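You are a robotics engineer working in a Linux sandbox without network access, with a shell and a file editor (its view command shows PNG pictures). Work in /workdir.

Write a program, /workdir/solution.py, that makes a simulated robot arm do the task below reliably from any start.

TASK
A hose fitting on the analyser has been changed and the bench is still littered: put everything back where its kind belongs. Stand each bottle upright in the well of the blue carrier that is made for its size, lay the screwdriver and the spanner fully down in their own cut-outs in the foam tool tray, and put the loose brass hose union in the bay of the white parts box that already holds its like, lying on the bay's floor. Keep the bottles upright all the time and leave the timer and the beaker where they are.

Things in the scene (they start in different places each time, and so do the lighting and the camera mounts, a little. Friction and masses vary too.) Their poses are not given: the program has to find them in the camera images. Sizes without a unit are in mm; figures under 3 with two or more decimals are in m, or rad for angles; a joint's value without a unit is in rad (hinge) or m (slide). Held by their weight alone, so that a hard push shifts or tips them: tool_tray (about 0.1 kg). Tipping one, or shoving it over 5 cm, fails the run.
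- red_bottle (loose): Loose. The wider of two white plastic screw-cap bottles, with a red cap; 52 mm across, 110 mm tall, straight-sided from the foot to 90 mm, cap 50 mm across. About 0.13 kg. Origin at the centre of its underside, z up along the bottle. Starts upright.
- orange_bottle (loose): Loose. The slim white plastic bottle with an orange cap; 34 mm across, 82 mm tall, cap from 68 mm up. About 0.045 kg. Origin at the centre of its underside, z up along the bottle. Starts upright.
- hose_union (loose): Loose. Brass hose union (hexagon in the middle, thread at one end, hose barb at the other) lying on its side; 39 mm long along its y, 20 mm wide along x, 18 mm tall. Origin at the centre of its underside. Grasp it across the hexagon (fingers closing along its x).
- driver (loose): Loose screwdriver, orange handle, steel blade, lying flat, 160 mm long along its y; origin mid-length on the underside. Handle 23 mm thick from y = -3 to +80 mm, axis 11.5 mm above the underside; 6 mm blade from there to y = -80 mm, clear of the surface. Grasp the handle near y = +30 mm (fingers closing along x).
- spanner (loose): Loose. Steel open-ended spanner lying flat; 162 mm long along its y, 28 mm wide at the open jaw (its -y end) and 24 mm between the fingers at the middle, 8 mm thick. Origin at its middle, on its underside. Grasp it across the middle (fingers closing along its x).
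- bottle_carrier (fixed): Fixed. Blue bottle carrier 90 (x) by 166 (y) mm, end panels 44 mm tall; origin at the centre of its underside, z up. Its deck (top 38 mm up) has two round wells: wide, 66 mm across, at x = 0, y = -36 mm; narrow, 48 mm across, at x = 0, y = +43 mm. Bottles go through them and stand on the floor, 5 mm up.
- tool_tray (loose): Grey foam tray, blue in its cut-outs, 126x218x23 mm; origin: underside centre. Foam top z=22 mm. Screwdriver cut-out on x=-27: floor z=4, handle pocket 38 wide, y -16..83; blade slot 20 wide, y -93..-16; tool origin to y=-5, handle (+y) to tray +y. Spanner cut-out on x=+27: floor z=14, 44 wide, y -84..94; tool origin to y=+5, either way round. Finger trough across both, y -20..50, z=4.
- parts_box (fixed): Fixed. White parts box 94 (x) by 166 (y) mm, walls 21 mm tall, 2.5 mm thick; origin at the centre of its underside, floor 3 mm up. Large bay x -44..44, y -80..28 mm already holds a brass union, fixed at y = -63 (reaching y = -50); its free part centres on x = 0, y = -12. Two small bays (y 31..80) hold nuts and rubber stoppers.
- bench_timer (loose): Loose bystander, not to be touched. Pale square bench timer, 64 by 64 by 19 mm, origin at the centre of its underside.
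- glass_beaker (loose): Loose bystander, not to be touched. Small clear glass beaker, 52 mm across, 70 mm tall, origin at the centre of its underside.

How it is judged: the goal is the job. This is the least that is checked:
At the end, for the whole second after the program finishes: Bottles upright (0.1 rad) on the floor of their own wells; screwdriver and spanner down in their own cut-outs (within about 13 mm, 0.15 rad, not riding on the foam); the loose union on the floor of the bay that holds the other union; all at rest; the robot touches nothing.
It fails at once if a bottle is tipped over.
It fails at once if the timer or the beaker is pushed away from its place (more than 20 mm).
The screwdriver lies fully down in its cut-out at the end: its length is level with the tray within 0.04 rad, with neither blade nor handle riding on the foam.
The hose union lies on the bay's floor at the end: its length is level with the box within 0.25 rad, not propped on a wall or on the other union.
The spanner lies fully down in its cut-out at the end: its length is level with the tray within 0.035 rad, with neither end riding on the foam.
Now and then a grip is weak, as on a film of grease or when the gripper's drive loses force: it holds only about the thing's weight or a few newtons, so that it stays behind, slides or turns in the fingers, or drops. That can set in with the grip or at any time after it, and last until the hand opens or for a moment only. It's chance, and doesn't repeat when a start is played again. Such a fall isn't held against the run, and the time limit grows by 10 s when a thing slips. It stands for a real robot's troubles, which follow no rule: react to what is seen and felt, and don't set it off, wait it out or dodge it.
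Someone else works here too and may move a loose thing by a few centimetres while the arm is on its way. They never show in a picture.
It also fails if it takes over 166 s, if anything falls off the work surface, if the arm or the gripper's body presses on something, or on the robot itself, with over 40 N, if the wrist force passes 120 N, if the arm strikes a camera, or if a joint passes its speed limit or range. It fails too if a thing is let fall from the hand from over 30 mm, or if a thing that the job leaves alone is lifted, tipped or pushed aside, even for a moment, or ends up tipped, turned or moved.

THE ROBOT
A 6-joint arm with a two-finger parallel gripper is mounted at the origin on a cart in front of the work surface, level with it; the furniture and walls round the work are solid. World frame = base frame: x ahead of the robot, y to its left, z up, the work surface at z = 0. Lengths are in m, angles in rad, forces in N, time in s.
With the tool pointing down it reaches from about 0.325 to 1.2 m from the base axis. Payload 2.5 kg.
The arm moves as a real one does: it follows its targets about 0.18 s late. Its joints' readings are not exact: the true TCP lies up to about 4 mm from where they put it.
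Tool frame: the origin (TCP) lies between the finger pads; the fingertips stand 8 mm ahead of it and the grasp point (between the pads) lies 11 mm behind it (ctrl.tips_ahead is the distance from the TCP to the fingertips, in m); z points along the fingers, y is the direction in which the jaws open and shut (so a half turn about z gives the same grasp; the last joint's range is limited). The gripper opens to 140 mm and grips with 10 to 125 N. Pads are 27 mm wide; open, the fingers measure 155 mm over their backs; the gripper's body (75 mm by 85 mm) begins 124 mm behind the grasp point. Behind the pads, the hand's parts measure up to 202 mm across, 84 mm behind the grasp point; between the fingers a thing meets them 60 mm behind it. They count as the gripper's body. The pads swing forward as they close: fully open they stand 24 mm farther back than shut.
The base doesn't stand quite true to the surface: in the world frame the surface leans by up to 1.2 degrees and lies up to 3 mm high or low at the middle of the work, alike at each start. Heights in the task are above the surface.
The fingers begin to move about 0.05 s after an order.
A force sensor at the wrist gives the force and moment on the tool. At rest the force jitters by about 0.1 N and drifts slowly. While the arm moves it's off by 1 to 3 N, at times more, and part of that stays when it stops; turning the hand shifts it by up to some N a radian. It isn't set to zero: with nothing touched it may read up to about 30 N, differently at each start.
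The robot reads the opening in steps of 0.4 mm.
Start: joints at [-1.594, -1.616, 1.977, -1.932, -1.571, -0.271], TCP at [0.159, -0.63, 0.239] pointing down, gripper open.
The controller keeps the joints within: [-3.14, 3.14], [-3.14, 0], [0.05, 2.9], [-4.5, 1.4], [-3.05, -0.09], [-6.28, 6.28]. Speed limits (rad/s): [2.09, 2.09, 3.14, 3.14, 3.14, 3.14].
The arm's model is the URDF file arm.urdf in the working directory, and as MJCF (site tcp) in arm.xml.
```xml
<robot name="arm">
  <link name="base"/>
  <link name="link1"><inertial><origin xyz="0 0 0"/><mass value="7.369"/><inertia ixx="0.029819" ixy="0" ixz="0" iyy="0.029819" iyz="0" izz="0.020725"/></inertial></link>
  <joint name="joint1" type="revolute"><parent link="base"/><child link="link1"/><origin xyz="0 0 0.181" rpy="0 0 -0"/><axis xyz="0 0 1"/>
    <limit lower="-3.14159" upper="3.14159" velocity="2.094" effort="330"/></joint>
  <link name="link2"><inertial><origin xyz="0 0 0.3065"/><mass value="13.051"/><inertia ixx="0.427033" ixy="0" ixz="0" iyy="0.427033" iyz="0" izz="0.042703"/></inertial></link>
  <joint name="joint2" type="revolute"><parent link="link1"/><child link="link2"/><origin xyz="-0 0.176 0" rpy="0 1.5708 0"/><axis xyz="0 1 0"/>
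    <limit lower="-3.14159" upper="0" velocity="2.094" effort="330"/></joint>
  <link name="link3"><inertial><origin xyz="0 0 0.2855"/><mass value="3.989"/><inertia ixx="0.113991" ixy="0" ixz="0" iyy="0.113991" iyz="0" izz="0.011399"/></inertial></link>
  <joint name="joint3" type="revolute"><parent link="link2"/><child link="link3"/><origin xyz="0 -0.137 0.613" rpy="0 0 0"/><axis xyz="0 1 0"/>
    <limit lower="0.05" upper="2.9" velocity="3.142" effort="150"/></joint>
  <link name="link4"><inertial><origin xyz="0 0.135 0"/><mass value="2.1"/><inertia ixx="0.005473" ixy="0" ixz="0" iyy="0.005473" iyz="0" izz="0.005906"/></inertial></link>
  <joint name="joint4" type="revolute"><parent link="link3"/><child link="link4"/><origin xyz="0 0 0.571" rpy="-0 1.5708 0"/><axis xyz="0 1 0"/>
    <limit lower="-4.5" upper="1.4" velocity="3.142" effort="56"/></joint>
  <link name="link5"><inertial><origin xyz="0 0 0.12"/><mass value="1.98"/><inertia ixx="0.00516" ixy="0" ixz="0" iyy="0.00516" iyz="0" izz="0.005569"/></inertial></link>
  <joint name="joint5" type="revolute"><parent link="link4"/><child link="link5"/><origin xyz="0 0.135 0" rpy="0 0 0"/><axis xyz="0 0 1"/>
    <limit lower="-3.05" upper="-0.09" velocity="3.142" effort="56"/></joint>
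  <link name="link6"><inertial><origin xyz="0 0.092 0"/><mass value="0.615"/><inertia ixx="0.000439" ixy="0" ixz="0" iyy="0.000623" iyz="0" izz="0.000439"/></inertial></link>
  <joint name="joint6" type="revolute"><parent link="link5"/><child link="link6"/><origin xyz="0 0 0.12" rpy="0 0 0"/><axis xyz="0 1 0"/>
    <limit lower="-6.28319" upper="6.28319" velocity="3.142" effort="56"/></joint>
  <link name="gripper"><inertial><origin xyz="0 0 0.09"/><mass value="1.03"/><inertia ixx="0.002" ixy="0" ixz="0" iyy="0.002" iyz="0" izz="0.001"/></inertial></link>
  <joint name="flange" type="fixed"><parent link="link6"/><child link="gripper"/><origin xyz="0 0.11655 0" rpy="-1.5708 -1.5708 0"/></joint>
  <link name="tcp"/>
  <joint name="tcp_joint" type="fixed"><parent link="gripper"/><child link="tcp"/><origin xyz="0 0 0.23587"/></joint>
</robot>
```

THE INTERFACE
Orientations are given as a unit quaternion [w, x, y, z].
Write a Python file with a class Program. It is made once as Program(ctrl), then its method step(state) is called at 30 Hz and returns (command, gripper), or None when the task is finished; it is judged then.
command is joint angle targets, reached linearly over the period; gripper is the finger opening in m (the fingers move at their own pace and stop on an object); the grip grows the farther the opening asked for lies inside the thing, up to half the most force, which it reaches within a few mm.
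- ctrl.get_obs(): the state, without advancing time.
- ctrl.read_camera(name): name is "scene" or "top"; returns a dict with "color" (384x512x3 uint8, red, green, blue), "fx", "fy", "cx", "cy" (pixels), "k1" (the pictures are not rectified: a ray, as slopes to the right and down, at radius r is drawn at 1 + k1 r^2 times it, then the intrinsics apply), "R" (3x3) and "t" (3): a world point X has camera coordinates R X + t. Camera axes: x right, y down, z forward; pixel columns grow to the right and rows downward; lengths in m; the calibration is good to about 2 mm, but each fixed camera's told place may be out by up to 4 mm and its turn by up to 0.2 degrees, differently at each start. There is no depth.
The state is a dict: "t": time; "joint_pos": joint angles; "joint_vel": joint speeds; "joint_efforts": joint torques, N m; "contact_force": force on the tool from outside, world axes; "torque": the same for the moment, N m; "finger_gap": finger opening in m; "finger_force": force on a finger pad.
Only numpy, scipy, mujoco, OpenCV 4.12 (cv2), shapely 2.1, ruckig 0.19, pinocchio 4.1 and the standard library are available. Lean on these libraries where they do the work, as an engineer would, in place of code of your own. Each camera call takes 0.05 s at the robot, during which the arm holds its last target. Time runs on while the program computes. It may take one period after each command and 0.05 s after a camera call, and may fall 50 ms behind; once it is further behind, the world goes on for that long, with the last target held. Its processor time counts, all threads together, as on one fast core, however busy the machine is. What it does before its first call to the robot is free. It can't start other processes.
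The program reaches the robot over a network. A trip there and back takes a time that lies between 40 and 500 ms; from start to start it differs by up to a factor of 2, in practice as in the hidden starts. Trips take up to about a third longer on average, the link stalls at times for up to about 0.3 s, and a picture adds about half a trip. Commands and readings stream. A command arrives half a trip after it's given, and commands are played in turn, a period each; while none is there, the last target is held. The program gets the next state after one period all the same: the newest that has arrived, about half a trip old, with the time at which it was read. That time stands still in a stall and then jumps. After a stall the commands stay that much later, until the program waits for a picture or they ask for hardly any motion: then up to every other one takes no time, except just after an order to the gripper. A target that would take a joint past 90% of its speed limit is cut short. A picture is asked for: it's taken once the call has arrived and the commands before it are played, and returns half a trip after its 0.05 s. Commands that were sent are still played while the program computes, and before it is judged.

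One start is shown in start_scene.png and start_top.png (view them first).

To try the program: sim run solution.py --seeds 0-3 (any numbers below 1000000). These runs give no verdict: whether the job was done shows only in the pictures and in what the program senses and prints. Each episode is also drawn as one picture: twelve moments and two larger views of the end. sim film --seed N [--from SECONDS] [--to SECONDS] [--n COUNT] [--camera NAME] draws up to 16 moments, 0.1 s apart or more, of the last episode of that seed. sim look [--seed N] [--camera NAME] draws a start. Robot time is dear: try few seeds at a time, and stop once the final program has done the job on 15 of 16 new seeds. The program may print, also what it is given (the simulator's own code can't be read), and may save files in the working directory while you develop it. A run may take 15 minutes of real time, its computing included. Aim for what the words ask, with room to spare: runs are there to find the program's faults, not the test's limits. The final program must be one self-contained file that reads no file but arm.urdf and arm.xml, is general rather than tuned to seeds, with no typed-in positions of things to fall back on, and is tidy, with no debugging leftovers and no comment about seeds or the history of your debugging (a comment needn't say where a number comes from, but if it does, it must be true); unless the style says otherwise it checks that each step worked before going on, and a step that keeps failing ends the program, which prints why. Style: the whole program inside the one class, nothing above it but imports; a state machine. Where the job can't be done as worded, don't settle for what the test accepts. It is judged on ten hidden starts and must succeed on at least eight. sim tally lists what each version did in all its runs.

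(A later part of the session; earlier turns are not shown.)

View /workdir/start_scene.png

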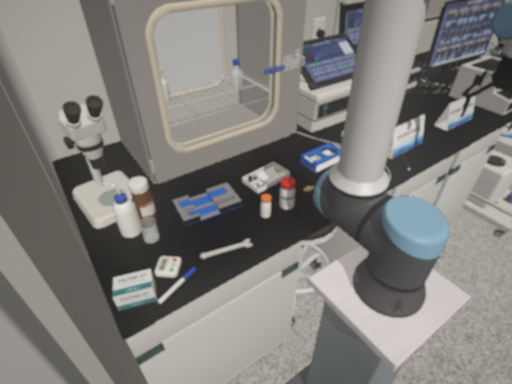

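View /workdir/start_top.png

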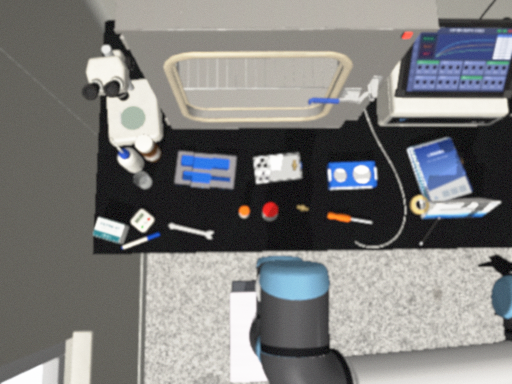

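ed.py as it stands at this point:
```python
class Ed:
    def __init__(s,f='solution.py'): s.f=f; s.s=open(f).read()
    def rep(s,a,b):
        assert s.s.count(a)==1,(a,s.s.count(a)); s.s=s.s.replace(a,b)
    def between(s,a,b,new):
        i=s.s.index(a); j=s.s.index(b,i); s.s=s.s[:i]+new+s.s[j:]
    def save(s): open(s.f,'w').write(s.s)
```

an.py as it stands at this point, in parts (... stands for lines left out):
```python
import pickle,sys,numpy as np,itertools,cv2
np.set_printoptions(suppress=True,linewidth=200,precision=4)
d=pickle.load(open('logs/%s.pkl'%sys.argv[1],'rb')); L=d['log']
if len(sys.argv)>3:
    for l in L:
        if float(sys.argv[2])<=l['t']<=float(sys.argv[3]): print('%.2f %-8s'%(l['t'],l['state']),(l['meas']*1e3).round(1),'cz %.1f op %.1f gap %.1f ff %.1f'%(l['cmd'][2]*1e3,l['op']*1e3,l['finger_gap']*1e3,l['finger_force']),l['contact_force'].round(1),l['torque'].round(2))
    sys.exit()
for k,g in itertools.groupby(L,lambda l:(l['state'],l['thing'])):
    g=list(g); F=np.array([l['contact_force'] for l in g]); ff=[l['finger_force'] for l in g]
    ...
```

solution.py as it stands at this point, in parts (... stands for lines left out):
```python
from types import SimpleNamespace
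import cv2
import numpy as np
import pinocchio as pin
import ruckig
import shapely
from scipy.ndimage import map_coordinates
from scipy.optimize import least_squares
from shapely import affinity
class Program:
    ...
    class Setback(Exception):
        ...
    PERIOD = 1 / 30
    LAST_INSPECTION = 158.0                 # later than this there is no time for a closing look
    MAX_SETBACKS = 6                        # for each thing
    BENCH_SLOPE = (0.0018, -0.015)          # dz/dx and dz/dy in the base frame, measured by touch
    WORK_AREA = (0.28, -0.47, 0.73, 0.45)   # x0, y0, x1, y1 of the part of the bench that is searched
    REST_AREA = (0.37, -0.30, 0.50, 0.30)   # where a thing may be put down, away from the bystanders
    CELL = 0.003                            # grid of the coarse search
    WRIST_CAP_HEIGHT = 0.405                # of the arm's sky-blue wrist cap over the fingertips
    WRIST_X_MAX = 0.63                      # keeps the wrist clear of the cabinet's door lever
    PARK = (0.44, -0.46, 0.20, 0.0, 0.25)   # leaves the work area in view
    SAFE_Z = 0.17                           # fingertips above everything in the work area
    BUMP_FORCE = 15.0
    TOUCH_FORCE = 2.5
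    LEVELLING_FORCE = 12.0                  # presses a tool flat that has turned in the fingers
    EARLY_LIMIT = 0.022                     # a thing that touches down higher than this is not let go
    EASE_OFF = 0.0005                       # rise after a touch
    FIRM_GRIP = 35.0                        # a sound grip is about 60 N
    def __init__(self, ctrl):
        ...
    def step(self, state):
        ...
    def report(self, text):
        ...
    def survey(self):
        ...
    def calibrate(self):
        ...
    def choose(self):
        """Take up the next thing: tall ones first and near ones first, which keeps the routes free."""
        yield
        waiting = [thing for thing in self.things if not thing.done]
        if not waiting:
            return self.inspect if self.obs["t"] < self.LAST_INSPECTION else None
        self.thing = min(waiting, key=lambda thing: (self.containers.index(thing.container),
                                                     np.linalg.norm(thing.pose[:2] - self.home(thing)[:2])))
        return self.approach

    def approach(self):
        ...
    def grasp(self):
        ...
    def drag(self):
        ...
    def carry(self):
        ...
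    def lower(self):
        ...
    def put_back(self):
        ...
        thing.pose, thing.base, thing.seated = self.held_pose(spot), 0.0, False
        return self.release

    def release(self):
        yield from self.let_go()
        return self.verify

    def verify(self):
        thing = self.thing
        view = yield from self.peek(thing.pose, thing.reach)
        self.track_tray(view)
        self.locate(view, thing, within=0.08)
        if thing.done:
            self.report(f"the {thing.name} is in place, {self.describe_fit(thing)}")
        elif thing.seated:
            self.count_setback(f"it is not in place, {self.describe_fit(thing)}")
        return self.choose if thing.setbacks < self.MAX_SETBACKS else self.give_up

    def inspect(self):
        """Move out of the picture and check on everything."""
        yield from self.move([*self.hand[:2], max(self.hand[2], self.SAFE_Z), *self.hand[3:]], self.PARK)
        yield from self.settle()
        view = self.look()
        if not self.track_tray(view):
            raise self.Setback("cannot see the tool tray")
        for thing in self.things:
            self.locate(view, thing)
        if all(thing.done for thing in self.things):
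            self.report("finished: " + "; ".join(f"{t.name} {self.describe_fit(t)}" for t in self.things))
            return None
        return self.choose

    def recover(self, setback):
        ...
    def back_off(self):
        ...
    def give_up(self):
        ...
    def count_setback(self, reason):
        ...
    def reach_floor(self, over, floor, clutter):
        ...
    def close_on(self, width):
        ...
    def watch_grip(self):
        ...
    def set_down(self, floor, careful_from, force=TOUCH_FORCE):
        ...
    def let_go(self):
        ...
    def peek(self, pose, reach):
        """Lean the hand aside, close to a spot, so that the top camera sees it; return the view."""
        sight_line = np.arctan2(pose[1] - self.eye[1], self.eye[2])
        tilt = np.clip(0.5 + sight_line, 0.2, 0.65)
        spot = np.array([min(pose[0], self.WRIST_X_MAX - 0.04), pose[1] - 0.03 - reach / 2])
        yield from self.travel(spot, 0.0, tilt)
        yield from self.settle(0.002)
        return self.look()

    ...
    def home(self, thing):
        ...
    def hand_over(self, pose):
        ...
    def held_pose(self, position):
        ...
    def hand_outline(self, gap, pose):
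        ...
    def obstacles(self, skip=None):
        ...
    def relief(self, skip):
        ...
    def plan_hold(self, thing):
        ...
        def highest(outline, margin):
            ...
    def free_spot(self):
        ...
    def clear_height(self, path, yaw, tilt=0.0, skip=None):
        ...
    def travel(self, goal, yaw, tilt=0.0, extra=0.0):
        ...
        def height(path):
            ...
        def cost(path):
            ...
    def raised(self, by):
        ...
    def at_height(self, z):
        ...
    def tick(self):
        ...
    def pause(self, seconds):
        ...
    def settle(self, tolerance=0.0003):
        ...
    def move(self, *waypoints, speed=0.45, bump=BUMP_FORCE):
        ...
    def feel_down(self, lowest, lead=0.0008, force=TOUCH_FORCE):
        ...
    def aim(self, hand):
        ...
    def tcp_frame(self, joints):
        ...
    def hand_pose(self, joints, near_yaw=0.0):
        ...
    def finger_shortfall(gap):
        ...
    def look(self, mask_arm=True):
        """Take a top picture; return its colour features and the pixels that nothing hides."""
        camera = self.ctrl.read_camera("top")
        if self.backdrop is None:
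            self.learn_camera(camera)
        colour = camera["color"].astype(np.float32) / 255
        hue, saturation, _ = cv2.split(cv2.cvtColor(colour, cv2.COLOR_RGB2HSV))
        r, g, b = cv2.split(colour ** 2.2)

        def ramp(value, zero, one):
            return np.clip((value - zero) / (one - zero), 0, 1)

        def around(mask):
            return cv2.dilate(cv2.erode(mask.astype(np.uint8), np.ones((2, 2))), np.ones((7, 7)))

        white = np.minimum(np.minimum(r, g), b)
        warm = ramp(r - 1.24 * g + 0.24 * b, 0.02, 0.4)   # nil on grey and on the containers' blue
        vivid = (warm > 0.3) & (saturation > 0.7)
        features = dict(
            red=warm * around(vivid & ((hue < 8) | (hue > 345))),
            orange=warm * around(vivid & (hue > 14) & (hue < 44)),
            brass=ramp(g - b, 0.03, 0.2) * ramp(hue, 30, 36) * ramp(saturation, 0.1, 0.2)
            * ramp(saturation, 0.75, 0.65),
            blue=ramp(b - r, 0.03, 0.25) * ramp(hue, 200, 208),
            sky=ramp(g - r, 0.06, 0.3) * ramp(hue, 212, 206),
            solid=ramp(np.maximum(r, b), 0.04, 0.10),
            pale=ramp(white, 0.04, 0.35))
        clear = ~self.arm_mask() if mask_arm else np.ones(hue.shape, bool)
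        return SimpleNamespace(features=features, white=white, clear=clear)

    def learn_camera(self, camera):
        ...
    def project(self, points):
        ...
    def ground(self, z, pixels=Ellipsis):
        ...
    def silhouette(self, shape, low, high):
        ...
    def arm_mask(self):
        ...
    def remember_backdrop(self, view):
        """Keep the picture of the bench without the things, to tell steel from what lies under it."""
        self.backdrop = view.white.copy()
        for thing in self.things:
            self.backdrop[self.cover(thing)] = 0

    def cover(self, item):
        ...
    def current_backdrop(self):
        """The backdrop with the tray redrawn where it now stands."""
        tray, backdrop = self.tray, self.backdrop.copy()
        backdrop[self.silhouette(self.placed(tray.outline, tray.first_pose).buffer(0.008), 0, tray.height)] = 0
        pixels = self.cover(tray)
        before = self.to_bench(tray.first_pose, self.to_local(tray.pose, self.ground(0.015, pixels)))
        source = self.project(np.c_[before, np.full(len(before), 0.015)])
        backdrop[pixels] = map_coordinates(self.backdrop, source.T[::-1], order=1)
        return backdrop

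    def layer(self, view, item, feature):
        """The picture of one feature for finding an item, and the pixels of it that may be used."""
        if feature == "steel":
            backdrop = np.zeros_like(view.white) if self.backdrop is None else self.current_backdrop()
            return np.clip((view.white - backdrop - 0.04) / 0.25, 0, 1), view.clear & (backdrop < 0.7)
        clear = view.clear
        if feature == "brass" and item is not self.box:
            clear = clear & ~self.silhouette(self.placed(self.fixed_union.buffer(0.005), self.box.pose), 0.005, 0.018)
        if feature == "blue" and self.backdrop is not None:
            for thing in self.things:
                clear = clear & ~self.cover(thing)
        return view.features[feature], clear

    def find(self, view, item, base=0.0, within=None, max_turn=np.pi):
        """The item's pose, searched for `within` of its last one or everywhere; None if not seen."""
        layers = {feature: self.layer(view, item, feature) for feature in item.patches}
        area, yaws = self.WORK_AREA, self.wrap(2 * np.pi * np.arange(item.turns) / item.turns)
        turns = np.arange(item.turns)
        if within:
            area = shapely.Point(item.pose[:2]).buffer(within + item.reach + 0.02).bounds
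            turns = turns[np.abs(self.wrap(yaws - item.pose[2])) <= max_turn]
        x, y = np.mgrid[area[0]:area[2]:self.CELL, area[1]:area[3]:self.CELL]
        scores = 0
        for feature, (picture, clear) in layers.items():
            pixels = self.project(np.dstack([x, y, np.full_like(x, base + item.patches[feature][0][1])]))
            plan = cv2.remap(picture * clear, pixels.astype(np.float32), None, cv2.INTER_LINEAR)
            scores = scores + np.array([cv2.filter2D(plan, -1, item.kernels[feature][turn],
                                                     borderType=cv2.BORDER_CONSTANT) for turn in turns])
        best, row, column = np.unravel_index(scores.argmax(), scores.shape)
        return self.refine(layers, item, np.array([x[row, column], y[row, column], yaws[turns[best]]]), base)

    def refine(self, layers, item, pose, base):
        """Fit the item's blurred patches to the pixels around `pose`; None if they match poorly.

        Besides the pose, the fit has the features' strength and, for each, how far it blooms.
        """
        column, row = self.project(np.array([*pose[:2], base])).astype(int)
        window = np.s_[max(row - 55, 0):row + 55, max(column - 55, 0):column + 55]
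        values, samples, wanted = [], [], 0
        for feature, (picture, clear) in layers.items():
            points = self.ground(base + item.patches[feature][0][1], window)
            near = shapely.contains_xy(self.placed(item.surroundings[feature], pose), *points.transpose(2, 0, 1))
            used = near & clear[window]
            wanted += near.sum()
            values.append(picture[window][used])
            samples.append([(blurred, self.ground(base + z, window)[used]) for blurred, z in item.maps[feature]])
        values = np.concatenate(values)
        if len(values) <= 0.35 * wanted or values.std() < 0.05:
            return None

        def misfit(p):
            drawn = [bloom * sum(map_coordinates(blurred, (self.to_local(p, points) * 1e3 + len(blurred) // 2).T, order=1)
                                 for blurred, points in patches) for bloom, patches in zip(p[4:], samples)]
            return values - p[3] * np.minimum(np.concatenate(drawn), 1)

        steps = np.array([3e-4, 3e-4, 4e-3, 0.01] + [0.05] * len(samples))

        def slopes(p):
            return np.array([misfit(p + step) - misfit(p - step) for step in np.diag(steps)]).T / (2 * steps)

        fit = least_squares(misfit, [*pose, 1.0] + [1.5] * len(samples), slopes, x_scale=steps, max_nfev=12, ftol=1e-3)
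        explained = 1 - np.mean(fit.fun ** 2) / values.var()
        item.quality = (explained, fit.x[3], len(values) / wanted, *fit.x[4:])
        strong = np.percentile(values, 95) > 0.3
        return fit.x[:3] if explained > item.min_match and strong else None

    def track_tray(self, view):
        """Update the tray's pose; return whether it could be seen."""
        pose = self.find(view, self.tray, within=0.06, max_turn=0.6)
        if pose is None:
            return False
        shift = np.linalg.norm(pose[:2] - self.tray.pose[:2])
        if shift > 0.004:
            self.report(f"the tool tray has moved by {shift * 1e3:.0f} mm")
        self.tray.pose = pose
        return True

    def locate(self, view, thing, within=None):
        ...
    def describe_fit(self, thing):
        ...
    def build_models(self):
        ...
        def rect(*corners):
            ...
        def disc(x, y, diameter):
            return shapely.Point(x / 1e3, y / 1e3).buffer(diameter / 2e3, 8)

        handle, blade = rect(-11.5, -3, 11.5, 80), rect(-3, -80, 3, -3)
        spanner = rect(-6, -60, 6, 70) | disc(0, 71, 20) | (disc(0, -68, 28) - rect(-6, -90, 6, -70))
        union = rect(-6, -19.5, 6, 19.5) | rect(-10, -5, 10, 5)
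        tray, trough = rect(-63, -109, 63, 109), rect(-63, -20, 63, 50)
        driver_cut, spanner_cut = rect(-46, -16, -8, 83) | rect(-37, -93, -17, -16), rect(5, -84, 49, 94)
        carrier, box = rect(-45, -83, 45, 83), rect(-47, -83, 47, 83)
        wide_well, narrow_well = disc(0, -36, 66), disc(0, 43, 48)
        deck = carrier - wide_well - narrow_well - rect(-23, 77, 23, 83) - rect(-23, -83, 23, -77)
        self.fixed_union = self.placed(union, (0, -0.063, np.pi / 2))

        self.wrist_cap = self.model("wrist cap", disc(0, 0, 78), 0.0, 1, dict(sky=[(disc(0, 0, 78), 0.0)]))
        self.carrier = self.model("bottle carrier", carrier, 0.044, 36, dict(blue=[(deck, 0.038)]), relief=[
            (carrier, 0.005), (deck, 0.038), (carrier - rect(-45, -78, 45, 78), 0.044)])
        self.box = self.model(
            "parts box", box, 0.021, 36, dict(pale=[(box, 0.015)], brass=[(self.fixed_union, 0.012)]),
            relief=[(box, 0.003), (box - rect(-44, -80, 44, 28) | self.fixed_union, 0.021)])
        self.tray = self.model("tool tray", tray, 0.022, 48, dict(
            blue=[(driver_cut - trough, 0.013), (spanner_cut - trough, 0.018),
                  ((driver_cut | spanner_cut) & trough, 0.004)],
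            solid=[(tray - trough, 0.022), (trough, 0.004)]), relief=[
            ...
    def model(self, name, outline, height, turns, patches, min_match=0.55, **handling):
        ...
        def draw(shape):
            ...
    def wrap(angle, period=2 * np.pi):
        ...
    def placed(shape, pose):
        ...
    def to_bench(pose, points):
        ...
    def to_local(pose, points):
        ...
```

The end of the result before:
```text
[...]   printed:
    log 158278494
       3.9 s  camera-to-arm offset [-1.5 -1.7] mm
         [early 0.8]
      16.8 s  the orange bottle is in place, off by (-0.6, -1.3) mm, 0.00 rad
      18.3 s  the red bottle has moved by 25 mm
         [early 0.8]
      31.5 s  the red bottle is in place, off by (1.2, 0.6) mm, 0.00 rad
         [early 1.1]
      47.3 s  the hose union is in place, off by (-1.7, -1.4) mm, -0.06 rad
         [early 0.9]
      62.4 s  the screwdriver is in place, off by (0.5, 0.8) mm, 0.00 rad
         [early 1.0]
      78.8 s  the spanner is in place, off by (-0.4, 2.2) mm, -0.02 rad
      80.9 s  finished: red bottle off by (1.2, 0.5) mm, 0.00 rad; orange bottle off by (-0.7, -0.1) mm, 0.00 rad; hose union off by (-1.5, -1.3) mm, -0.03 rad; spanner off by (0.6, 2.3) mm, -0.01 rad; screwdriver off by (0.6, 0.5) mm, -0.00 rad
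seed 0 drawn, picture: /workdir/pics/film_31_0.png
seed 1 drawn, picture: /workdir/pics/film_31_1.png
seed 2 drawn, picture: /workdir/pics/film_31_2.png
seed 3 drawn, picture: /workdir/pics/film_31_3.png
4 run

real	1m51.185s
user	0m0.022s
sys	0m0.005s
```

```bash
cd /workdir; python3 - <<'E'
from ed import Ed
e=Ed()
e.rep('''        best, row, column = np.unravel_index(scores.argmax(), scores.shape)
        return self.refine(layers, item, np.array([x[row, column], y[row, column], yaws[turns[best]]]), base)
''','''        if within:
            scores[:, np.hypot(x - item.pose[0], y - item.pose[1]) > within] = -np.inf
        best, row, column = np.unravel_index(scores.argmax(), scores.shape)
        return self.refine(layers, item, np.array([x[row, column], y[row, column], yaws[turns[best]]]), base)
''')
e.rep("        if len(values) <= 0.35 * wanted or values.std() < 0.05:","        if len(values) <= 0.5 * wanted or values.std() < 0.05:")
e.rep("        return fit.x[:3] if explained > item.min_match and strong else None","        stayed = np.linalg.norm(fit.x[:2] - pose[:2]) < 0.012\n        return fit.x[:3] if explained > item.min_match and strong and stayed else None")
e.rep("        self.track_tray(view)\n","        if thing.container is self.tray and thing.seated:\n            self.track_tray(view)\n")
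e.rep("pose[1] - 0.03 - reach / 2]","pose[1] - reach - 0.025]")
e.rep("(tray - trough, 0.022), (trough, 0.004)]), relief=[","(tray - trough, 0.022), (trough, 0.004)]), min_match=0.7, relief=[")
e.save()
E
for l in 937028735 890954422 896353046 158278494; do python3 an.py $l | grep -E "^[0-9.]+ (verify|carry|inspect)" | sed -E 's/ +/ /g' | cut -c1-900; echo; done; python3 an.py 937028735 20.8 22 | cut -c1-130 | awk 'NR%3==0'; python3 an.py 890954422 >/dev/null
```

View /workdir/a.png

```text
16.0 verify tool tray [0.6064 0.0202 0.0666] [0.94 1. 1. 1.5 1.07]; orange bottle [ 0.5845 -0.2024 0.0481] [0.99 1. 1. 2.02]
31.5 verify tool tray [0.6064 0.0202 0.0667] [0.94 1. 1. 1.52 1.08]; red bottle [ 0.5713 -0.2789 -0.0175] [0.98 1. 1. 3.09]
47.5 verify tool tray [ 0.7832 -0.0536 -0.4189] [ 0.68 0.88 0.82 0. 51.29]; hose union [ 0.5806 0.239 -0.1138] [0.82 1.1 0.97 0.87]

15.8 verify tool tray None [0.06 0.1 0.78 0.01 0.99]; red bottle [ 0.5923 -0.0342 0.1043] [1. 1. 1. 2.78]
28.1 verify tool tray None [ 0.15 0.3 0.7 0. 20.44]; orange bottle [ 0.5809 0.0444 -0.7114] [0.99 1. 1. 2.05]
44.6 verify tool tray [ 0.5722 -0.2811 -0.0284] [0.93 1. 0.86 1.43 1.34]; hose union [0.5706 0.2829 0.0337] [0.93 1. 0.99 1.41]
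52.7 carry tool tray [ 0.5723 -0.282 -0.0331] [0.92 1. 0.97 1.31 1.24]
59.5 verify tool tray [ 0.5726 -0.2826 -0.0242] [0.9 0.99 0.77 1.41 1.14]; screwdriver [ 0.5449 -0.2864 -0.0396] [0.85 0.95 0.95 1.17 2.18]
68.8 carry tool tray [ 0.5722 -0.2818 -0.0323] [0.94 1. 0.85 1.45 1.25]
74.7 verify tool tray [ 0.5734 -0.2819 -0.0146] [0.89 1. 0.64 1.37 0.98]; spanner [ 0.6026 -0.2717 -3.1746] [0.85 0.92 0.96 2. ]
84.5 carry tool tray [ 0.5721 -0.2818 -0.033 ] [0.94 1. 0.71 1.31 1.24]
93.4 verify tool tray [ 0.5734 -0.282 -0.0147] [0.89 1. 0.64 1.39 0.98]; spanner [ 0.6024 -0.2774 -3.1812] [0.84 0.93 0.94 1.79]
95.6 inspect tool tray [ 0.5723 -0.2819 -0.0314] [0.93 1. 0.73 1.12 1.14]; red bottle [ 0.5923 -0.0341 -0.0873] [0.99 1. 1. 2.63]; orange bottle [ 0.5805 0.0444 -0.0068] [0.99 1. 1. 1.93]; hose union [0.5708 0.283 0.0094] [0.97 1. 1. 1.79]; spanner [ 0.6023 -0.2835 -0.0363] [0.97 0.99 1. 2.32]; screwdriver [ 0.5447 -0.2865 -0.0409] [0.94 1. 1. 1.09 2.97]

17.2 verify tool tray [ 0.7915 0.0794 -0.3644] [ 0.72 0.82 0.78 0. 313.32]; red bottle [0.5679 0.2196 0.037 ] [0.99 1. 1. 2.96]
32.2 verify tool tray [ 0.9154 -0.0018 -0.0018] [ 0.93 1. 1. -0. 1302.09]; orange bottle [0.5773 0.2968 0.616 ] [0.97 1. 0.97 1.94]
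43.7 inspect tool tray [ 0.8302 0.0782 -0.0512] [ 0.9 0.95 1. -0. 421.29]; red bottle [0.5679 0.2197 0.0132] [0.99 1. 1. 2.55]; orange bottle [ 0.5774 0.2973 -0.3659] [0.98 1. 1. 1.84]; hose union [0.4402 0.124 0.0753] [0.97 1. 1. 1.15]; spanner [ 0.3766 -0.2599 0.2068] [0.97 1. 1. 1.76]; screwdriver [ 0.3879 0.3028 -0.2384] [0.97 1. 1. 1.08 2.42]
54.6 inspect tool tray [ 0.9546 -0.0024 -0.0055] [ 0.91 1. 1. -0. 991.8 ]; red bottle [0.5679 0.2197 0.0441] [0.99 1. 1. 2.55]; orange bottle [ 0.5772 0.2975 -0.7968] [0.99 1. 1. 1.85]; hose union [0.4413 0.124 0.0917] [0.96 1. 1. 1.22]; spanner [ 0.3766 -0.2599 0.2067] [0.97 1. 1. 1.75]; screwdriver [ 0.3879 0.3027 -0.2381] [0.97 1. 1. 1.08 2.43]
69.5 verify tool tray [ 0.8379 -0.0824 -0.0192] [ 0.86 0.97 1. 0.04 389.96]; hose union [ 0.5713 -0.2686 -0.1266] [0.91 1. 1. 1.2 ]

16.8 verify tool tray None [0.09 0.34 0.61 0.52 1.37]; orange bottle [0.5816 0.0349 0.297 ] [0.97 1. 1. 1.81]
31.5 verify tool tray None None; red bottle [ 0.5851 -0.0425 -0.1603] [0.99 1. 1. 2.86]
47.3 verify tool tray [ 0.582 -0.2873 -0.0992] [0.95 1. 0.9 1.56 1.68]; hose union [ 0.5604 0.2336 -0.0387] [0.78 1.04 0.95 0.83]
55.4 carry tool tray [ 0.582 -0.2876 -0.1012] [0.94 1. 0.94 1.47 1.62]
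62.4 verify tool tray [ 0.5824 -0.2875 -0.0937] [0.88 0.98 0.79 1.44 1.4 ]; screwdriver [ 0.5564 -0.2903 -0.0921] [0.86 0.95 0.96 1.14 2.25]
72.8 carry tool tray [ 0.582 -0.2875 -0.1006] [0.95 1. 0.83 1.58 1.64]
78.8 verify tool tray [ 0.583 -0.2875 -0.0849] [0.83 0.94 0.64 1.6 1.35]; spanner [ 0.6136 -0.2861 -0.1088] [0.96 1. 0.93 2.69]
80.9 inspect tool tray [ 0.582 -0.2875 -0.0992] [0.95 1. 0.73 1.37 1.52]; red bottle [ 0.5851 -0.0425 0.0726] [0.99 1. 1. 2.59]; orange bottle [0.5814 0.0361 0.6809] [0.97 1. 1. 1.9 ]; hose union [ 0.5607 0.2337 -0.0122] [0.81 1. 1. 0.95]; spanner [ 0.6137 -0.2864 -0.106 ] [0.96 1. 1. 2.95]; screwdriver [ 0.5561 -0.2903 -0.1015] [0.95 1. 1. 1.11 3.39]

20.88 grasp    [ 417.   135.8   50.4 -149.    -0.1] cz 50.0 op 40.0 gap 47.9 ff 69.5 [ 4.3  4.7 -2. ] [ 0.29 -0.09  0.04]
20.98 carry    [ 417.   135.8   50.4 -149.    -0.1] cz 50.4 op 40.0 gap 48.2 ff 54.0 [ 5.   4.3 -5.7] [ 0.22 -0.42  0.05]
21.08 carry    [ 416.9  135.8   50.3 -149.    -0. ] cz 56.1 op 40.0 gap 48.6 ff 45.8 [ 5.1  4.5 -5.2] [ 0.22 -0.43  0.06]
21.18 carry    [ 416.5  135.8   50.5 -149.    -0. ] cz 71.0 op 40.0 gap 48.6 ff 44.7 [ 4.1  4.6 -9.2] [ 0.24 -0.05  0.06]
21.28 carry    [ 416.1  135.9   54.1 -149.     0.1] cz 90.1 op 40.0 gap 48.6 ff 40.4 [  4.3   5.6 -10.9] [ 0.24 -0.06  0.07]
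21.38 carry    [ 416.1  135.9   64.2 -149.     0.1] cz 105.4 op 40.0 gap 48.6 ff 40.4 [  3.8   4.8 -11. ] [ 0.21 -0.1   0.06]
21.48 carry    [ 416.5  135.9   79.8 -149.     0.1] cz 111.5 op 40.0 gap 48.6 ff 40.4 [ 3.8  4.2 -9.9] [ 0.24 -0.07  0.05]
21.58 carry    [ 417.5  135.8   95.3 -148.9   -0. ] cz 112.0 op 40.0 gap 48.6 ff 40.4 [ 3.   5.1 -9. ] [0.22 0.   0.05]
21.68 carry    [ 421.9  135.9  105.4 -148.9   -0. ] cz 112.0 op 40.0 gap 48.2 ff 44.5 [ 3.1  5.2 -8.8] [0.23 0.12 0.06]
21.78 carry    [ 433.   135.9  109.9 -148.9   -0. ] cz 112.0 op 40.0 gap 48.2 ff 45.3 [ 3.7  5.8 -9.3] [0.24 0.08 0.08]
21.88 carry    [ 449.3  135.8  111.6 -148.9   -0. ] cz 112.0 op 40.0 gap 48.2 ff 45.3 [ 4.2  4.3 -9.2] [ 0.22 -0.02  0.06]
21.98 carry    [ 467.7  135.8  112.1 -149.     0. ] cz 112.0 op 40.0 gap 48.2 ff 45.3 [ 3.9  4.2 -9.4] [ 0.24 -0.13  0.06]
```

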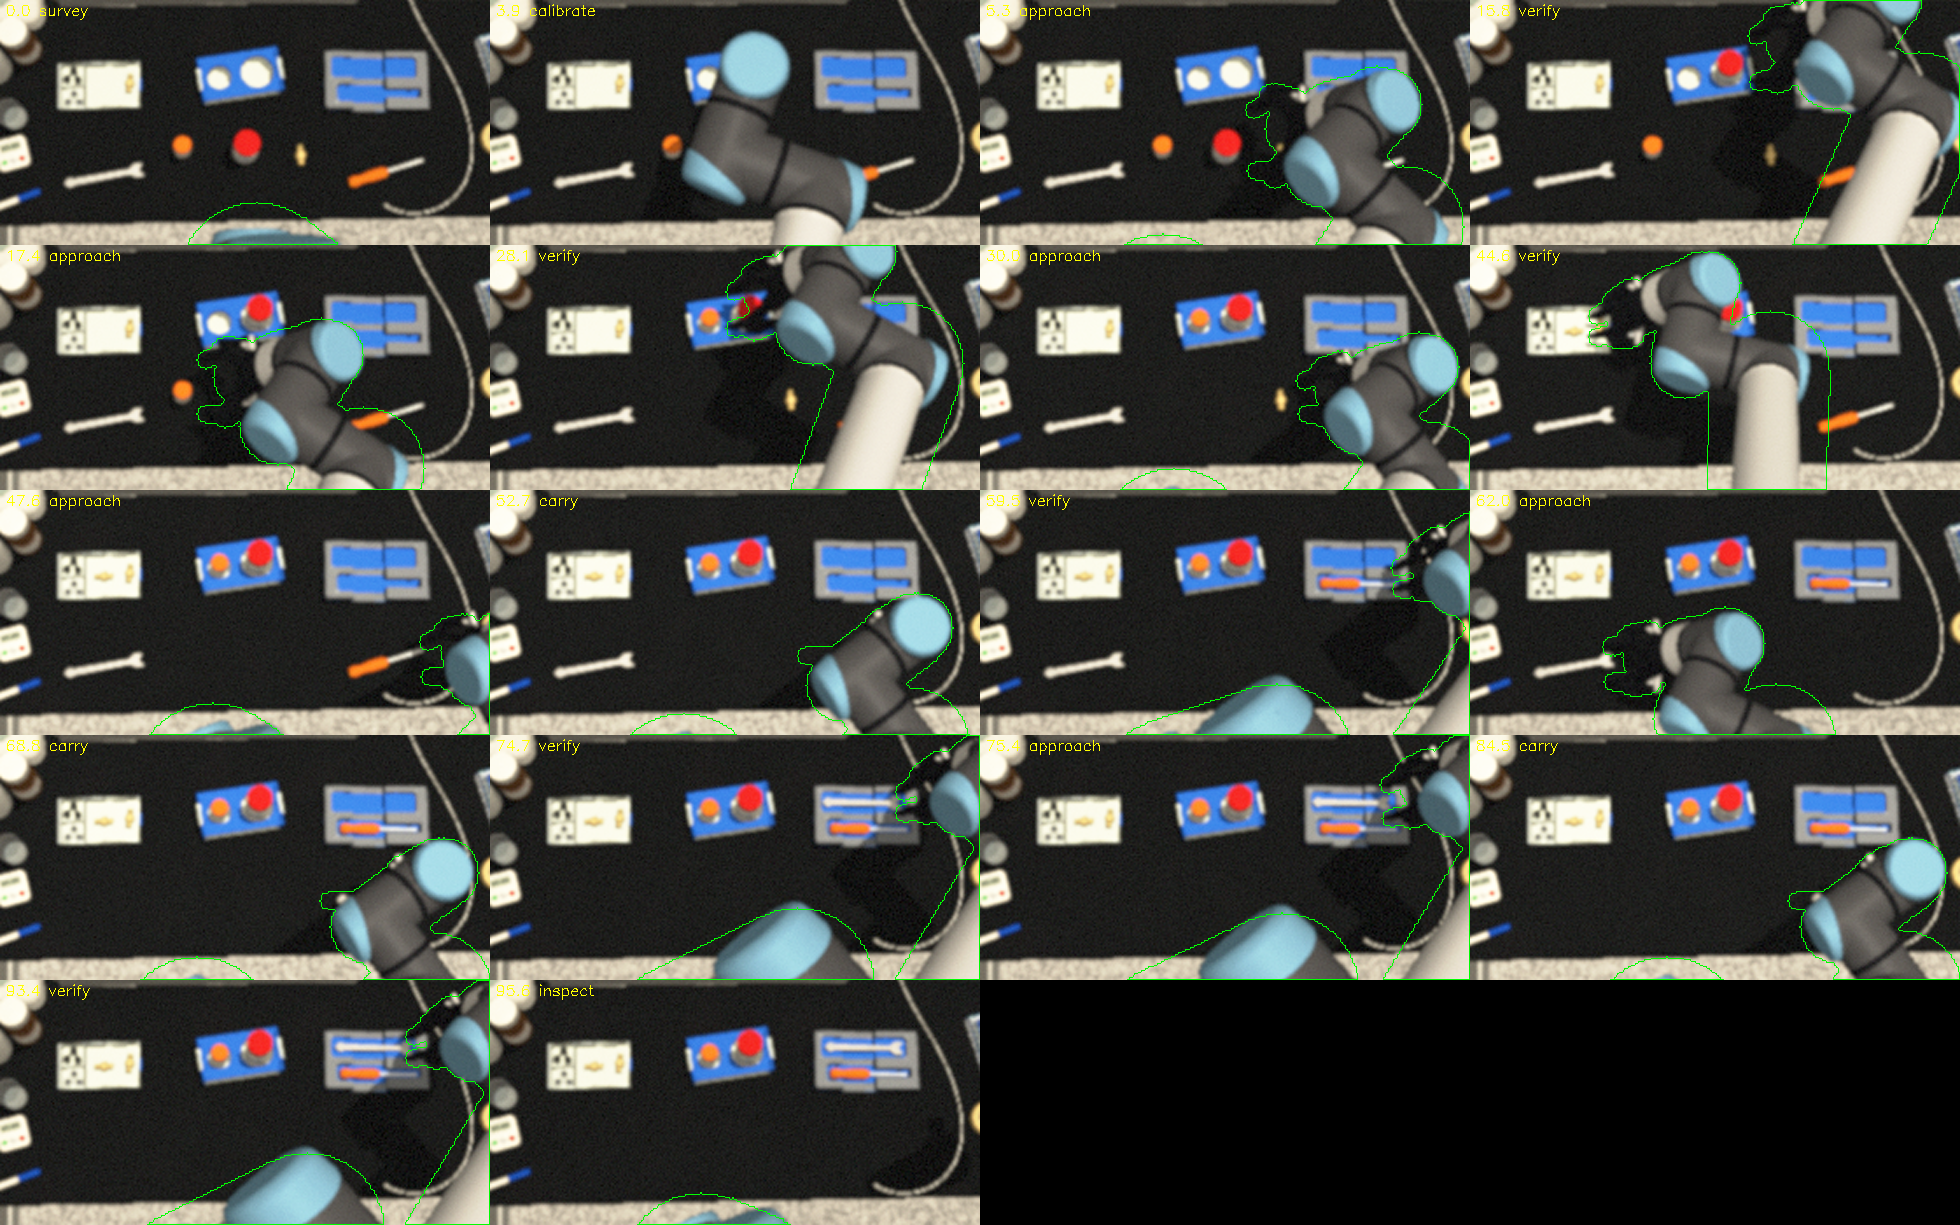

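```bash
cd /workdir; python3 - <<'E'
from ed import Ed
e=Ed()
e.rep('''            backdrop = np.zeros_like(view.white) if self.backdrop is None else self.current_backdrop()
            return np.clip((view.white - backdrop - 0.04) / 0.25, 0, 1), view.clear & (backdrop < 0.7)''','''            if self.backdrop is None:
                return view.features["pale"], view.clear
            backdrop = self.current_backdrop()
            paler = view.white - 1.1 * backdrop
            return np.clip((paler - 0.02) / 0.12, 0, 1), view.clear & (backdrop < 0.7)''')
e.rep('''        for thing in self.things:
            self.backdrop[self.cover(thing)] = 0
''','''        self.bench_shade = np.median(view.white[self.silhouette(shapely.box(*self.REST_AREA), 0, 0)])
        for thing in self.things:
            self.backdrop[self.cover(thing)] = self.bench_shade
''')
e.rep("        backdrop[self.silhouette(self.placed(tray.outline, tray.first_pose).buffer(0.008), 0, tray.height)] = 0\n","        at_first = self.placed(tray.outline, tray.first_pose).buffer(0.008)\n        backdrop[self.silhouette(at_first, 0, tray.height)] = self.bench_shade\n")
e.save()
E
cat > replay2.py <<'E'
import pickle,sys,numpy as np,solution
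np.set_printoptions(suppress=True,linewidth=220,precision=4)
class C:
    tips_ahead=.008
    def get_obs(s): return dict(t=0,joint_pos=np.array([-1.594,-1.616,1.977,-1.932,-1.571,-0.271]),finger_gap=.14,contact_force=np.zeros(3),finger_force=0)
    def read_camera(s,n): return s.cam
for id in sys.argv[1:]:
    d=pickle.load(open('logs/%s.pkl'%id,'rb')); c=C(); c.cam=d['pics'][0]['cam']; p=solution.Program(c); p.step(c.get_obs()); p.step(c.get_obs()); print(id,[(t.name,t.pose) for t in p.things[3:]+[p.tray]])
    for pic in d['pics'][2:]:
        l=min(d['log'],key=lambda l:abs(l['t']-pic['t'])); p.obs=l; p.joints=pic['q']; p.hand_error=l['err']; c.cam=pic['cam']; v=p.look()
        p.tray.quality=(); ok=p.track_tray(v); out='%5.1f %-8s tray %s %s %s'%(pic['t'],pic['state'],ok,((p.tray.pose-p.tray.first_pose)*1e3).round(1),np.round(p.tray.quality[:3],2))
        for t in p.things:
            if pic['state']=='inspect' and t.container is not p.carrier or (t.name==l['thing'] and pic['state'] in('verify','approach')):
                if pic['state']=='verify': t.pose=p.home(t)
                try: p.locate(v,t,None if pic['state']=='inspect' else .08); out+=' | %s %s %s %s %s'%(t.name[:7],t.pose,t.base,t.done,np.round(t.quality[0],2))
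                except p.Setback as e: out+=' | %s'%e
        print(out)
E
python3 replay2.py 890954422 158278494 896353046 937028735 144099693
```

```text
890954422 [('spanner', array([0.3842, 0.2817, 0.1672])), ('screwdriver', array([ 0.3829, -0.2937,  0.2814])), ('tool tray', array([ 0.5724, -0.282 , -0.032 ]))]
  5.3 approach tray False [0. 0. 0.] [] | red bot [ 0.4336 -0.0044 -0.217 ] 0.0 False 1.0
 15.8 verify   tray False [0. 0. 0.] [] | red bot [ 0.591  -0.0337  0.1043] 0.005 False 1.0
 17.4 approach tray True [-0.2  0.8  2.7] [0.92 1.   0.82] | orange  [0.4356 0.1206 0.4994] 0.0 False 1.0
 28.1 verify   tray False [-0.2  0.8  2.7] [] | orange  [ 0.5797  0.0446 -0.7114] 0.005 False 0.99
 30.0 approach tray True [-0.1 -0.3 -2.3] [0.93 1.   0.87] | hose un [ 0.42   -0.1204  1.5951] 0.0 False 0.97
 44.6 verify   tray True [-0.2  0.8  3.5] [0.93 1.   0.86] | hose un [0.5699 0.2825 0.0337] 0.003 True 0.93
 47.6 approach tray True [-0.   0.   0.6] [0.92 1.   1.  ] | screwdr [ 0.3828 -0.2933  0.2828] 0.0 False 0.94
 52.7 carry    tray True [-0.1 -0.  -1.2] [0.92 1.   0.97]
 59.5 verify   tray False [-0.1 -0.  -1.2] [0.68 0.91 0.9 ] | screwdr [ 0.5438 -0.2848 -0.0403] 0.004 True 0.8
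 62.0 approach tray True [-0.1  0.1  1. ] [0.93 1.   0.86] | spanner [0.384  0.2824 0.1648] 0.0 False 0.97
 68.8 carry    tray True [-0.2  0.2 -0.1] [0.94 1.   0.85]
 74.7 verify   tray False [-0.2  0.2 -0.1] [0.7  0.9  0.76] | spanner [ 0.5992 -0.2738 -0.0381] 0.014 True 0.93
 75.4 approach tray True [ 1.2 -0.1 21.8] [0.89 0.99 0.61] | spanner [ 0.5993 -0.2731 -0.0308] 0.014 True 0.91
 84.5 carry    tray True [-0.3  0.1 -0.3] [0.94 1.   0.71]
 93.4 verify   tray True [ 1.  -0.  17.6] [0.89 1.01 0.64] | spanner [ 0.5991 -0.2761 -3.1796] 0.014 True 0.88
 95.6 inspect  tray True [-0.1  0.1  0.7] [0.93 1.   0.73] | hose un [0.5701 0.2826 0.0094] 0.003 True 0.97 | spanner [ 0.5992 -0.2798 -0.0353] 0.014 True 0.97 | screwdr [ 0.5439 -0.285  -0.0391] 0.004 True 0.9
158278494 [('spanner', array([0.3834, 0.298 , 0.2604])), ('screwdriver', array([ 0.3803, -0.3048,  0.126 ])), ('tool tray', array([ 0.5821, -0.2875, -0.1003]))]
  5.3 approach tray True [-0.2 -0.2 -1.9] [0.92 0.99 0.66] | orange  [ 0.4433 -0.1365 -0.2016] 0.0 False 1.0
 16.8 verify   tray False [-0.2 -0.2 -1.9] [] | orange  [0.5804 0.0351 0.297 ] 0.005 False 0.97
 18.3 approach tray True [-0.   0.2  1.3] [0.94 1.   0.86] | red bot [ 0.4209  0.1556 -0.0527] 0.0 False 1.0
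 19.0 approach tray True [-0.1  0.2  2.1] [0.94 1.   0.96] | red bot [ 0.4209  0.1555 -0.0524] 0.0 False 1.0
 31.5 verify   tray False [-0.1  0.2  2.1] [] | red bot [ 0.5839 -0.042  -0.1603] 0.005 False 0.99
 33.4 approach tray True [-0.   0.2 -1.6] [0.95 1.   0.71] | hose un [0.4413 0.0042 1.4437] 0.0 False 0.97
 47.3 verify   tray True [-0.   0.1  1.1] [0.95 1.   0.9 ] | hose un [ 0.5598  0.2333 -0.0387] 0.003 True 0.78
 50.3 approach tray True [ 0.  -0.   0.2] [0.95 1.   1.  ] | screwdr [ 0.3803 -0.3044  0.1255] 0.0 False 0.96
 55.4 carry    tray True [-0.1 -0.1 -0.8] [0.94 1.   0.94]
 62.4 verify   tray False [-0.1 -0.1 -0.8] [0.69 0.9  0.9 ] | screwdr [ 0.5553 -0.289  -0.1052] 0.004 True 0.82
 65.7 approach tray True [-0.   0.1  0.5] [0.95 1.   0.87] | spanner [0.3833 0.2987 0.2572] 0.0 False 0.98
 72.8 carry    tray True [-0.1 -0.1 -0.4] [0.95 1.   0.84]
 78.8 verify   tray False [-0.1 -0.1 -0.4] [0.69 0.88 0.77] | spanner [ 0.6103 -0.2824 -0.1078] 0.014 True 0.96
 80.9 inspect  tray True [-0.1 -0.   1. ] [0.96 1.   0.73] | hose un [ 0.56    0.2334 -0.0122] 0.003 True 0.81 | spanner [ 0.6104 -0.2829 -0.1046] 0.014 True 0.96 | screwdr [ 0.5555 -0.2891 -0.0972] 0.004 True 0.91
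896353046 [('spanner', array([ 0.3765, -0.2598,  0.2074])), ('screwdriver', array([ 0.3879,  0.3029, -0.2376])), ('tool tray', array([ 0.6013,  0.012 , -0.1332]))]
  5.4 approach tray True [-0.1 -0.3 -0. ] [0.93 1.   0.95] | red bot [ 0.4599 -0.0112 -0.0059] 0.0 False 1.0
  6.1 approach tray True [-0.1 -0.3  1.1] [0.93 1.   0.94] | red bot [ 0.4599 -0.0112  0.1399] 0.0 False 0.99
 17.2 verify   tray False [-0.1 -0.3  1.1] [] | red bot [0.5666 0.2192 0.037 ] 0.005 False 0.99
 19.1 approach tray True [ 0.   0.1 -0.5] [0.93 1.   1.  ] | orange  [ 0.4323 -0.1081 -0.4583] 0.0 False 1.0
 32.2 verify   tray False [ 0.   0.1 -0.5] [] | orange  [0.5761 0.2961 0.616 ] 0.005 False 0.97
 34.1 approach tray True [-0.1 -0.1 -2. ] [0.93 1.   0.93] | hose un [0.4391 0.1237 0.0573] 0.0 False 0.97
 43.7 inspect  tray True [-0.   0.  -0.3] [0.93 1.   1.  ] | hose un [0.4402 0.124  0.0753] 0.0 False 0.97 | spanner [ 0.3764 -0.2597  0.2072] 0.0 False 0.97 | screwdr [ 0.388   0.3025 -0.2363] 0.0 False 0.96
 46.4 approach tray True [-0.1 -0.2 -1.7] [0.93 1.   0.93] | hose un [0.4402 0.124  0.0779] 0.0 False 0.97
 54.6 inspect  tray True [ 0.   0.  -0.2] [0.93 1.   1.  ] | hose un [0.4413 0.124  0.0917] 0.0 False 0.96 | spanner [ 0.3764 -0.2597  0.2075] 0.0 False 0.97 | screwdr [ 0.3879  0.3024 -0.2361] 0.0 False 0.96
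 57.3 approach tray True [-0.1 -0.1 -1.7] [0.93 1.   0.92] | hose un [0.4413 0.124  0.0924] 0.0 False 0.96
 69.5 verify   tray True [-0.   0.  -0.3] [0.93 1.   1.  ] | hose un [ 0.5706 -0.2679 -0.1266] 0.003 True 0.91
 71.0 approach tray True [ 0.   0.  -0.4] [0.93 1.   1.  ] | spanner [ 0.3764 -0.2596  0.2074] 0.0 False 0.97
937028735 [('spanner', array([ 0.3944, -0.2863,  0.1311])), ('screwdriver', array([0.4082, 0.3151, 0.0865])), ('tool tray', array([0.6064, 0.0202, 0.0666]))]
  5.4 approach tray True [-0.  0. -0.] [0.94 1.   1.  ] | orange  [ 0.4199 -0.117   0.5097] 0.0 False 1.0
 16.0 verify   tray True [-0.   0.  -0.1] [0.94 1.   1.  ] | orange  [ 0.5832 -0.2013  0.0481] 0.005 False 0.99
 17.8 approach tray True [-0.  -0.  -1.8] [0.94 1.   0.97] | red bot [ 0.4165  0.1359 -0.0727] 0.0 False 1.0
 31.5 verify   tray True [-0.   0.1  0.1] [0.94 1.   1.  ] | red bot [ 0.5701 -0.2775 -0.0175] 0.005 False 0.98
 33.7 approach tray True [-0.   0.   0.3] [0.94 1.   1.  ] | hose un [ 0.441  -0.0073  0.7804] 0.0 False 0.97
 47.5 verify   tray False [-0.   0.   0.3] [] | hose un [ 0.5799  0.2387 -0.1138] 0.003 True 0.82
 49.9 approach tray True [-0.   0.  -0.1] [0.94 1.   1.  ] | spanner [ 0.3943 -0.2861  0.1278] 0.0 False 0.97
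144099693 [('spanner', array([0.3834, 0.298 , 0.2604])), ('screwdriver', array([ 0.3803, -0.3048,  0.126 ])), ('tool tray', array([ 0.5821, -0.2875, -0.1003]))]
  5.5 approach tray True [-0.1  0.2  1.2] [0.94 1.   0.87] | red bot [ 0.4209  0.1556 -0.054 ] 0.0 False 1.0
  6.2 approach tray True [-0.1  0.1  1.7] [0.94 1.   0.95] | red bot [ 0.4209  0.1556 -0.0599] 0.0 False 1.0
 17.3 verify   tray False [-0.1  0.1  1.7] [] | red bot [ 0.5842 -0.0417 -0.2492] 0.005 False 0.99
 18.8 approach tray True [-0.1 -0.2 -1.7] [0.92 0.99 0.66] | orange  [ 0.4433 -0.136  -0.0577] 0.0 False 1.0
 30.4 verify   tray False [-0.1 -0.2 -1.7] [] | orange  [0.5803 0.0356 0.7225] 0.005 False 0.97
 32.2 approach tray True [-0.   0.2 -1. ] [0.95 1.   0.71] | hose un [0.4414 0.0041 1.4428] 0.0 False 0.97
 45.6 verify   tray True [-0.   0.1  1.3] [0.95 1.   0.9 ] | hose un [ 0.5597  0.2334 -0.0253] 0.003 True 0.77
 47.0 approach tray True [ 0.  -0.   0.4] [0.94 1.   1.  ] | spanner [0.3833 0.2987 0.257 ] 0.0 False 0.98
 54.6 carry    tray True [ 1.6  1.3 19. ] [0.74 0.96 0.89]
 60.1 verify   tray False [ 1.6  1.3 19. ] [0.66 0.88 0.89] | spanner [ 0.6111 -0.2826 -0.0918] 0.014 True 0.9
 61.8 approach tray True [-0.  -0.   0.7] [0.94 1.   0.86] | screwdr [ 0.3803 -0.3044  0.1259] 0.0 False 0.96
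 67.6 carry    tray True [ 1.   1.3 15. ] [0.78 0.95 0.78]
 74.4 verify   tray False [ 1.   1.3 15. ] [0.66 0.88 0.77] | screwdr [ 0.5568 -0.289  -0.0712] 0.004 True 0.84
 77.2 inspect  tray True [-0.1  0.   1. ] [0.95 1.   0.73] | hose un [ 0.56    0.2335 -0.0106] 0.003 True 0.82 | spanner [ 0.611  -0.2832 -0.0922] 0.014 True 0.96 | screwdr [ 0.5563 -0.2892 -0.088 ] 0.004 True 0.93
 78.0 inspect  tray True [-0.1  0.   0.9] [0.95 1.   0.73] | hose un [ 0.5599  0.2334 -0.0172] 0.003 True 0.81 | spanner [ 0.611  -0.2832 -0.093 ] 0.014 True 0.96 | screwdr [ 0.5563 -0.2892 -0.0875] 0.004 True 0.91
 78.7 inspect  tray True [-0.1  0.   0.9] [0.95 1.   0.73] | hose un [ 0.5599  0.2334 -0.0113] 0.003 True 0.82 | spanner [ 0.611  -0.2832 -0.0923] 0.014 True 0.96 | screwdr [ 0.5563 -0.2892 -0.0878] 0.004 True 0.91
 79.5 inspect  tray True [-0.1  0.1  0.9] [0.95 1.   0.73] | hose un [ 0.56    0.2335 -0.0159] 0.003 True 0.82 | spanner [ 0.611  -0.2832 -0.0925] 0.014 True 0.96 | screwdr [ 0.5563 -0.2892 -0.0877] 0.004 True 0.91
 80.2 inspect  tray True [-0.1  0.1  1. ] [0.95 1.   0.73] | hose un [ 0.5599  0.2335 -0.0119] 0.003 True 0.82 | spanner [ 0.611  -0.2831 -0.0923] 0.014 True 0.96 | screwdr [ 0.5563 -0.2892 -0.0884] 0.004 True 0.91
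```

```bash
cd /workdir; python3 - <<'E'
from ed import Ed
e=Ed()
e.between("    def verify(self)","    def inspect",'''    def verify(self):
        """Look at the result from close by. The hand's shadow can mislead, so doubts go to `inspect`."""
        thing = self.thing
        view = yield from self.peek(thing.pose, thing.reach)
        self.locate(view, thing, within=0.08)
        if thing.done:
            self.report(f"the {thing.name} is in place, {self.describe_fit(thing)}")
        elif thing.seated:
            raise self.Setback(f"it does not seem to be in place, {self.describe_fit(thing)}")
        return self.choose

''')
e.rep('''        self.thing = min(waiting, key=lambda thing: (self.containers.index(thing.container),
                                                     np.linalg.norm(thing.pose[:2] - self.home(thing)[:2])))
        return self.approach
''','''        self.thing = min(waiting, key=lambda thing: (self.containers.index(thing.container),
                                                     np.linalg.norm(thing.pose[:2] - self.home(thing)[:2])))
        return self.approach if self.thing.setbacks < self.MAX_SETBACKS else self.give_up
''')
e.rep('''        if shift > 0.004:
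            self.report(f"the tool tray has moved by {shift * 1e3:.0f} mm")
        self.tray.pose = pose
''','''        if shift > 0.002 or abs(self.wrap(pose[2] - self.tray.pose[2])) > 0.025:
            self.report(f"the tool tray has moved by {shift * 1e3:.0f} mm")
            self.tray.pose = pose
''')
e.rep('"""Update the tray\'s pose; return whether it could be seen."""','"""Update the tray\'s pose if it has moved; return whether it could be seen."""')
e.rep("min_match=0.7, relief","min_match=0.62, relief")
e.save()
E
time sim run dev.py --seeds 4-7
```

```text
seed 4: ran (79.54 s, 2.38 s of it while the program computed)
  peaks (forces smoothed over 0.04 s; joint_speed as a share of its limit): {'wrist_N': 23.05, 'joint_speed': 0.58}
  printed:
    log 705300163
       4.1 s  camera-to-arm offset [-7.1  1.5] mm
         [early 1.3]
      16.3 s  the red bottle is in place, off by (-0.8, -1.1) mm, 0.00 rad
         [early 1.3]
      31.2 s  the orange bottle is in place, off by (0.5, -3.8) mm, 0.00 rad
         [early 1.1]
      46.3 s  the hose union is in place, off by (-1.9, 1.5) mm, 0.06 rad
         [early 0.9]
      60.6 s  the screwdriver is in place, off by (-0.3, -1.4) mm, 0.00 rad
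         [early 0.8]
      75.0 s  the spanner is in place, off by (-0.7, 1.4) mm, -0.00 rad
      77.5 s  finished: red bottle off by (-0.8, -1.1) mm, 0.00 rad; orange bottle off by (0.0, -3.9) mm, 0.00 rad; hose union off by (-1.9, 1.8) mm, 0.06 rad; spanner off by (-0.8, 1.4) mm, 0.00 rad; screwdriver off by (-0.3, -1.3) mm, 0.01 rad
seed 5: ran (81.5 s, 2.17 s of it while the program computed)
  peaks (forces smoothed over 0.04 s; joint_speed as a share of its limit): {'wrist_N': 26.91, 'joint_speed': 0.59}
  printed:
    log 842963551
       4.1 s  camera-to-arm offset [-3.7  0.2] mm
         [early 0.9]
      15.9 s  the orange bottle is in place, off by (0.4, 0.1) mm, 0.00 rad
         [early 1.1]
      29.5 s  the red bottle is in place, off by (1.7, 0.7) mm, 0.00 rad
         [early 0.8]
      45.3 s  the hose union is in place, off by (-0.7, 1.0) mm, 0.04 rad
         [early 1.1]
      58.6 s  the spanner is in place, off by (0.1, 0.8) mm, 0.01 rad
         [early 1.2]
      76.2 s  the screwdriver is in place, off by (0.3, -3.1) mm, 0.01 rad
      79.4 s  finished: red bottle off by (2.0, 0.3) mm, 0.00 rad; orange bottle off by (-0.9, -0.1) mm, 0.00 rad; hose union off by (-0.7, 1.2) mm, 0.05 rad; spanner off by (0.1, 0.7) mm, 0.01 rad; screwdriver off by (0.3, -2.9) mm, 0.00 rad
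seed 6: ran (80.53 s, 2.07 s of it while the program computed)
  peaks (forces smoothed over 0.04 s; joint_speed as a share of its limit): {'wrist_N': 23.9, 'joint_speed': 0.58}
  printed:
    log 715881520
       4.1 s  camera-to-arm offset [-1.  -0.4] mm
         [early 1.2]
      17.1 s  the red bottle is in place, off by (4.1, 0.2) mm, 0.00 rad
         [early 1.0]
      31.5 s  the orange bottle is in place, off by (1.5, 1.0) mm, 0.00 rad
         [weak True at 39.38 carry ff 46.7]
         [weak False at 39.41 carry ff 65.4]
         [early 1.7]
      45.8 s  the hose union is in place, off by (-5.3, 1.7) mm, 0.03 rad
         [early 1.1]
      58.7 s  the spanner is in place, off by (0.4, 1.4) mm, -0.01 rad
         [early 1.2]
      75.4 s  the screwdriver is in place, off by (-1.9, 0.3) mm, -0.00 rad
      78.5 s  finished: red bottle off by (4.0, 0.0) mm, 0.00 rad; orange bottle off by (1.7, 0.6) mm, 0.00 rad; hose union off by (-5.2, 1.6) mm, 0.01 rad; spanner off by (0.4, 1.0) mm, -0.01 rad; screwdriver off by (-1.9, 0.5) mm, 0.00 rad
seed 7: ran (89.0 s, 2.47 s of it while the program computed)
  peaks (forces smoothed over 0.04 s; joint_speed as a share of its limit): {'wrist_N': 22.25, 'joint_speed': 0.58}
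  printed:
    log 846110154
       4.2 s  camera-to-arm offset [-1.8  0.5] mm
         [early 1.2]
      16.0 s  the red bottle is in place, off by (1.6, 1.0) mm, 0.00 rad
      21.1 s  orange bottle: the grip has weakened
         [weak True at 21.13 put_back ff 33.6]
         [early -4.0]
         [weak False at 22.63 release ff 3.3]
         [early 0.8]
      37.9 s  the orange bottle is in place, off by (1.8, 0.3) mm, 0.00 rad
         [early 1.2]
      53.8 s  the hose union is in place, off by (0.5, -2.7) mm, -0.03 rad
         [weak True at 65.77 lower ff 26.4]
         [early -1.1]
         [weak False at 67.97 release ff 8.8]
      70.0 s  the screwdriver is in place, off by (1.4, -0.7) mm, 0.00 rad
         [early 0.9]
      84.3 s  the spanner is in place, off by (2.7, 1.4) mm, 0.00 rad
      86.9 s  finished: red bottle off by (0.4, -0.2) mm, 0.00 rad; orange bottle off by (1.5, 1.2) mm, 0.00 rad; hose union off by (0.7, -2.4) mm, -0.02 rad; spanner off by (2.6, 1.3) mm, 0.00 rad; screwdriver off by (1.2, -0.8) mm, 0.00 rad
seed 4 drawn, picture: /workdir/pics/film_35_4.png
seed 5 drawn, picture: /workdir/pics/film_35_5.png
seed 6 drawn, picture: /workdir/pics/film_35_6.png
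seed 7 drawn, picture: /workdir/pics/film_35_7.png
4 run

real	2m0.934s
user	0m0.021s
sys	0m0.005s
```

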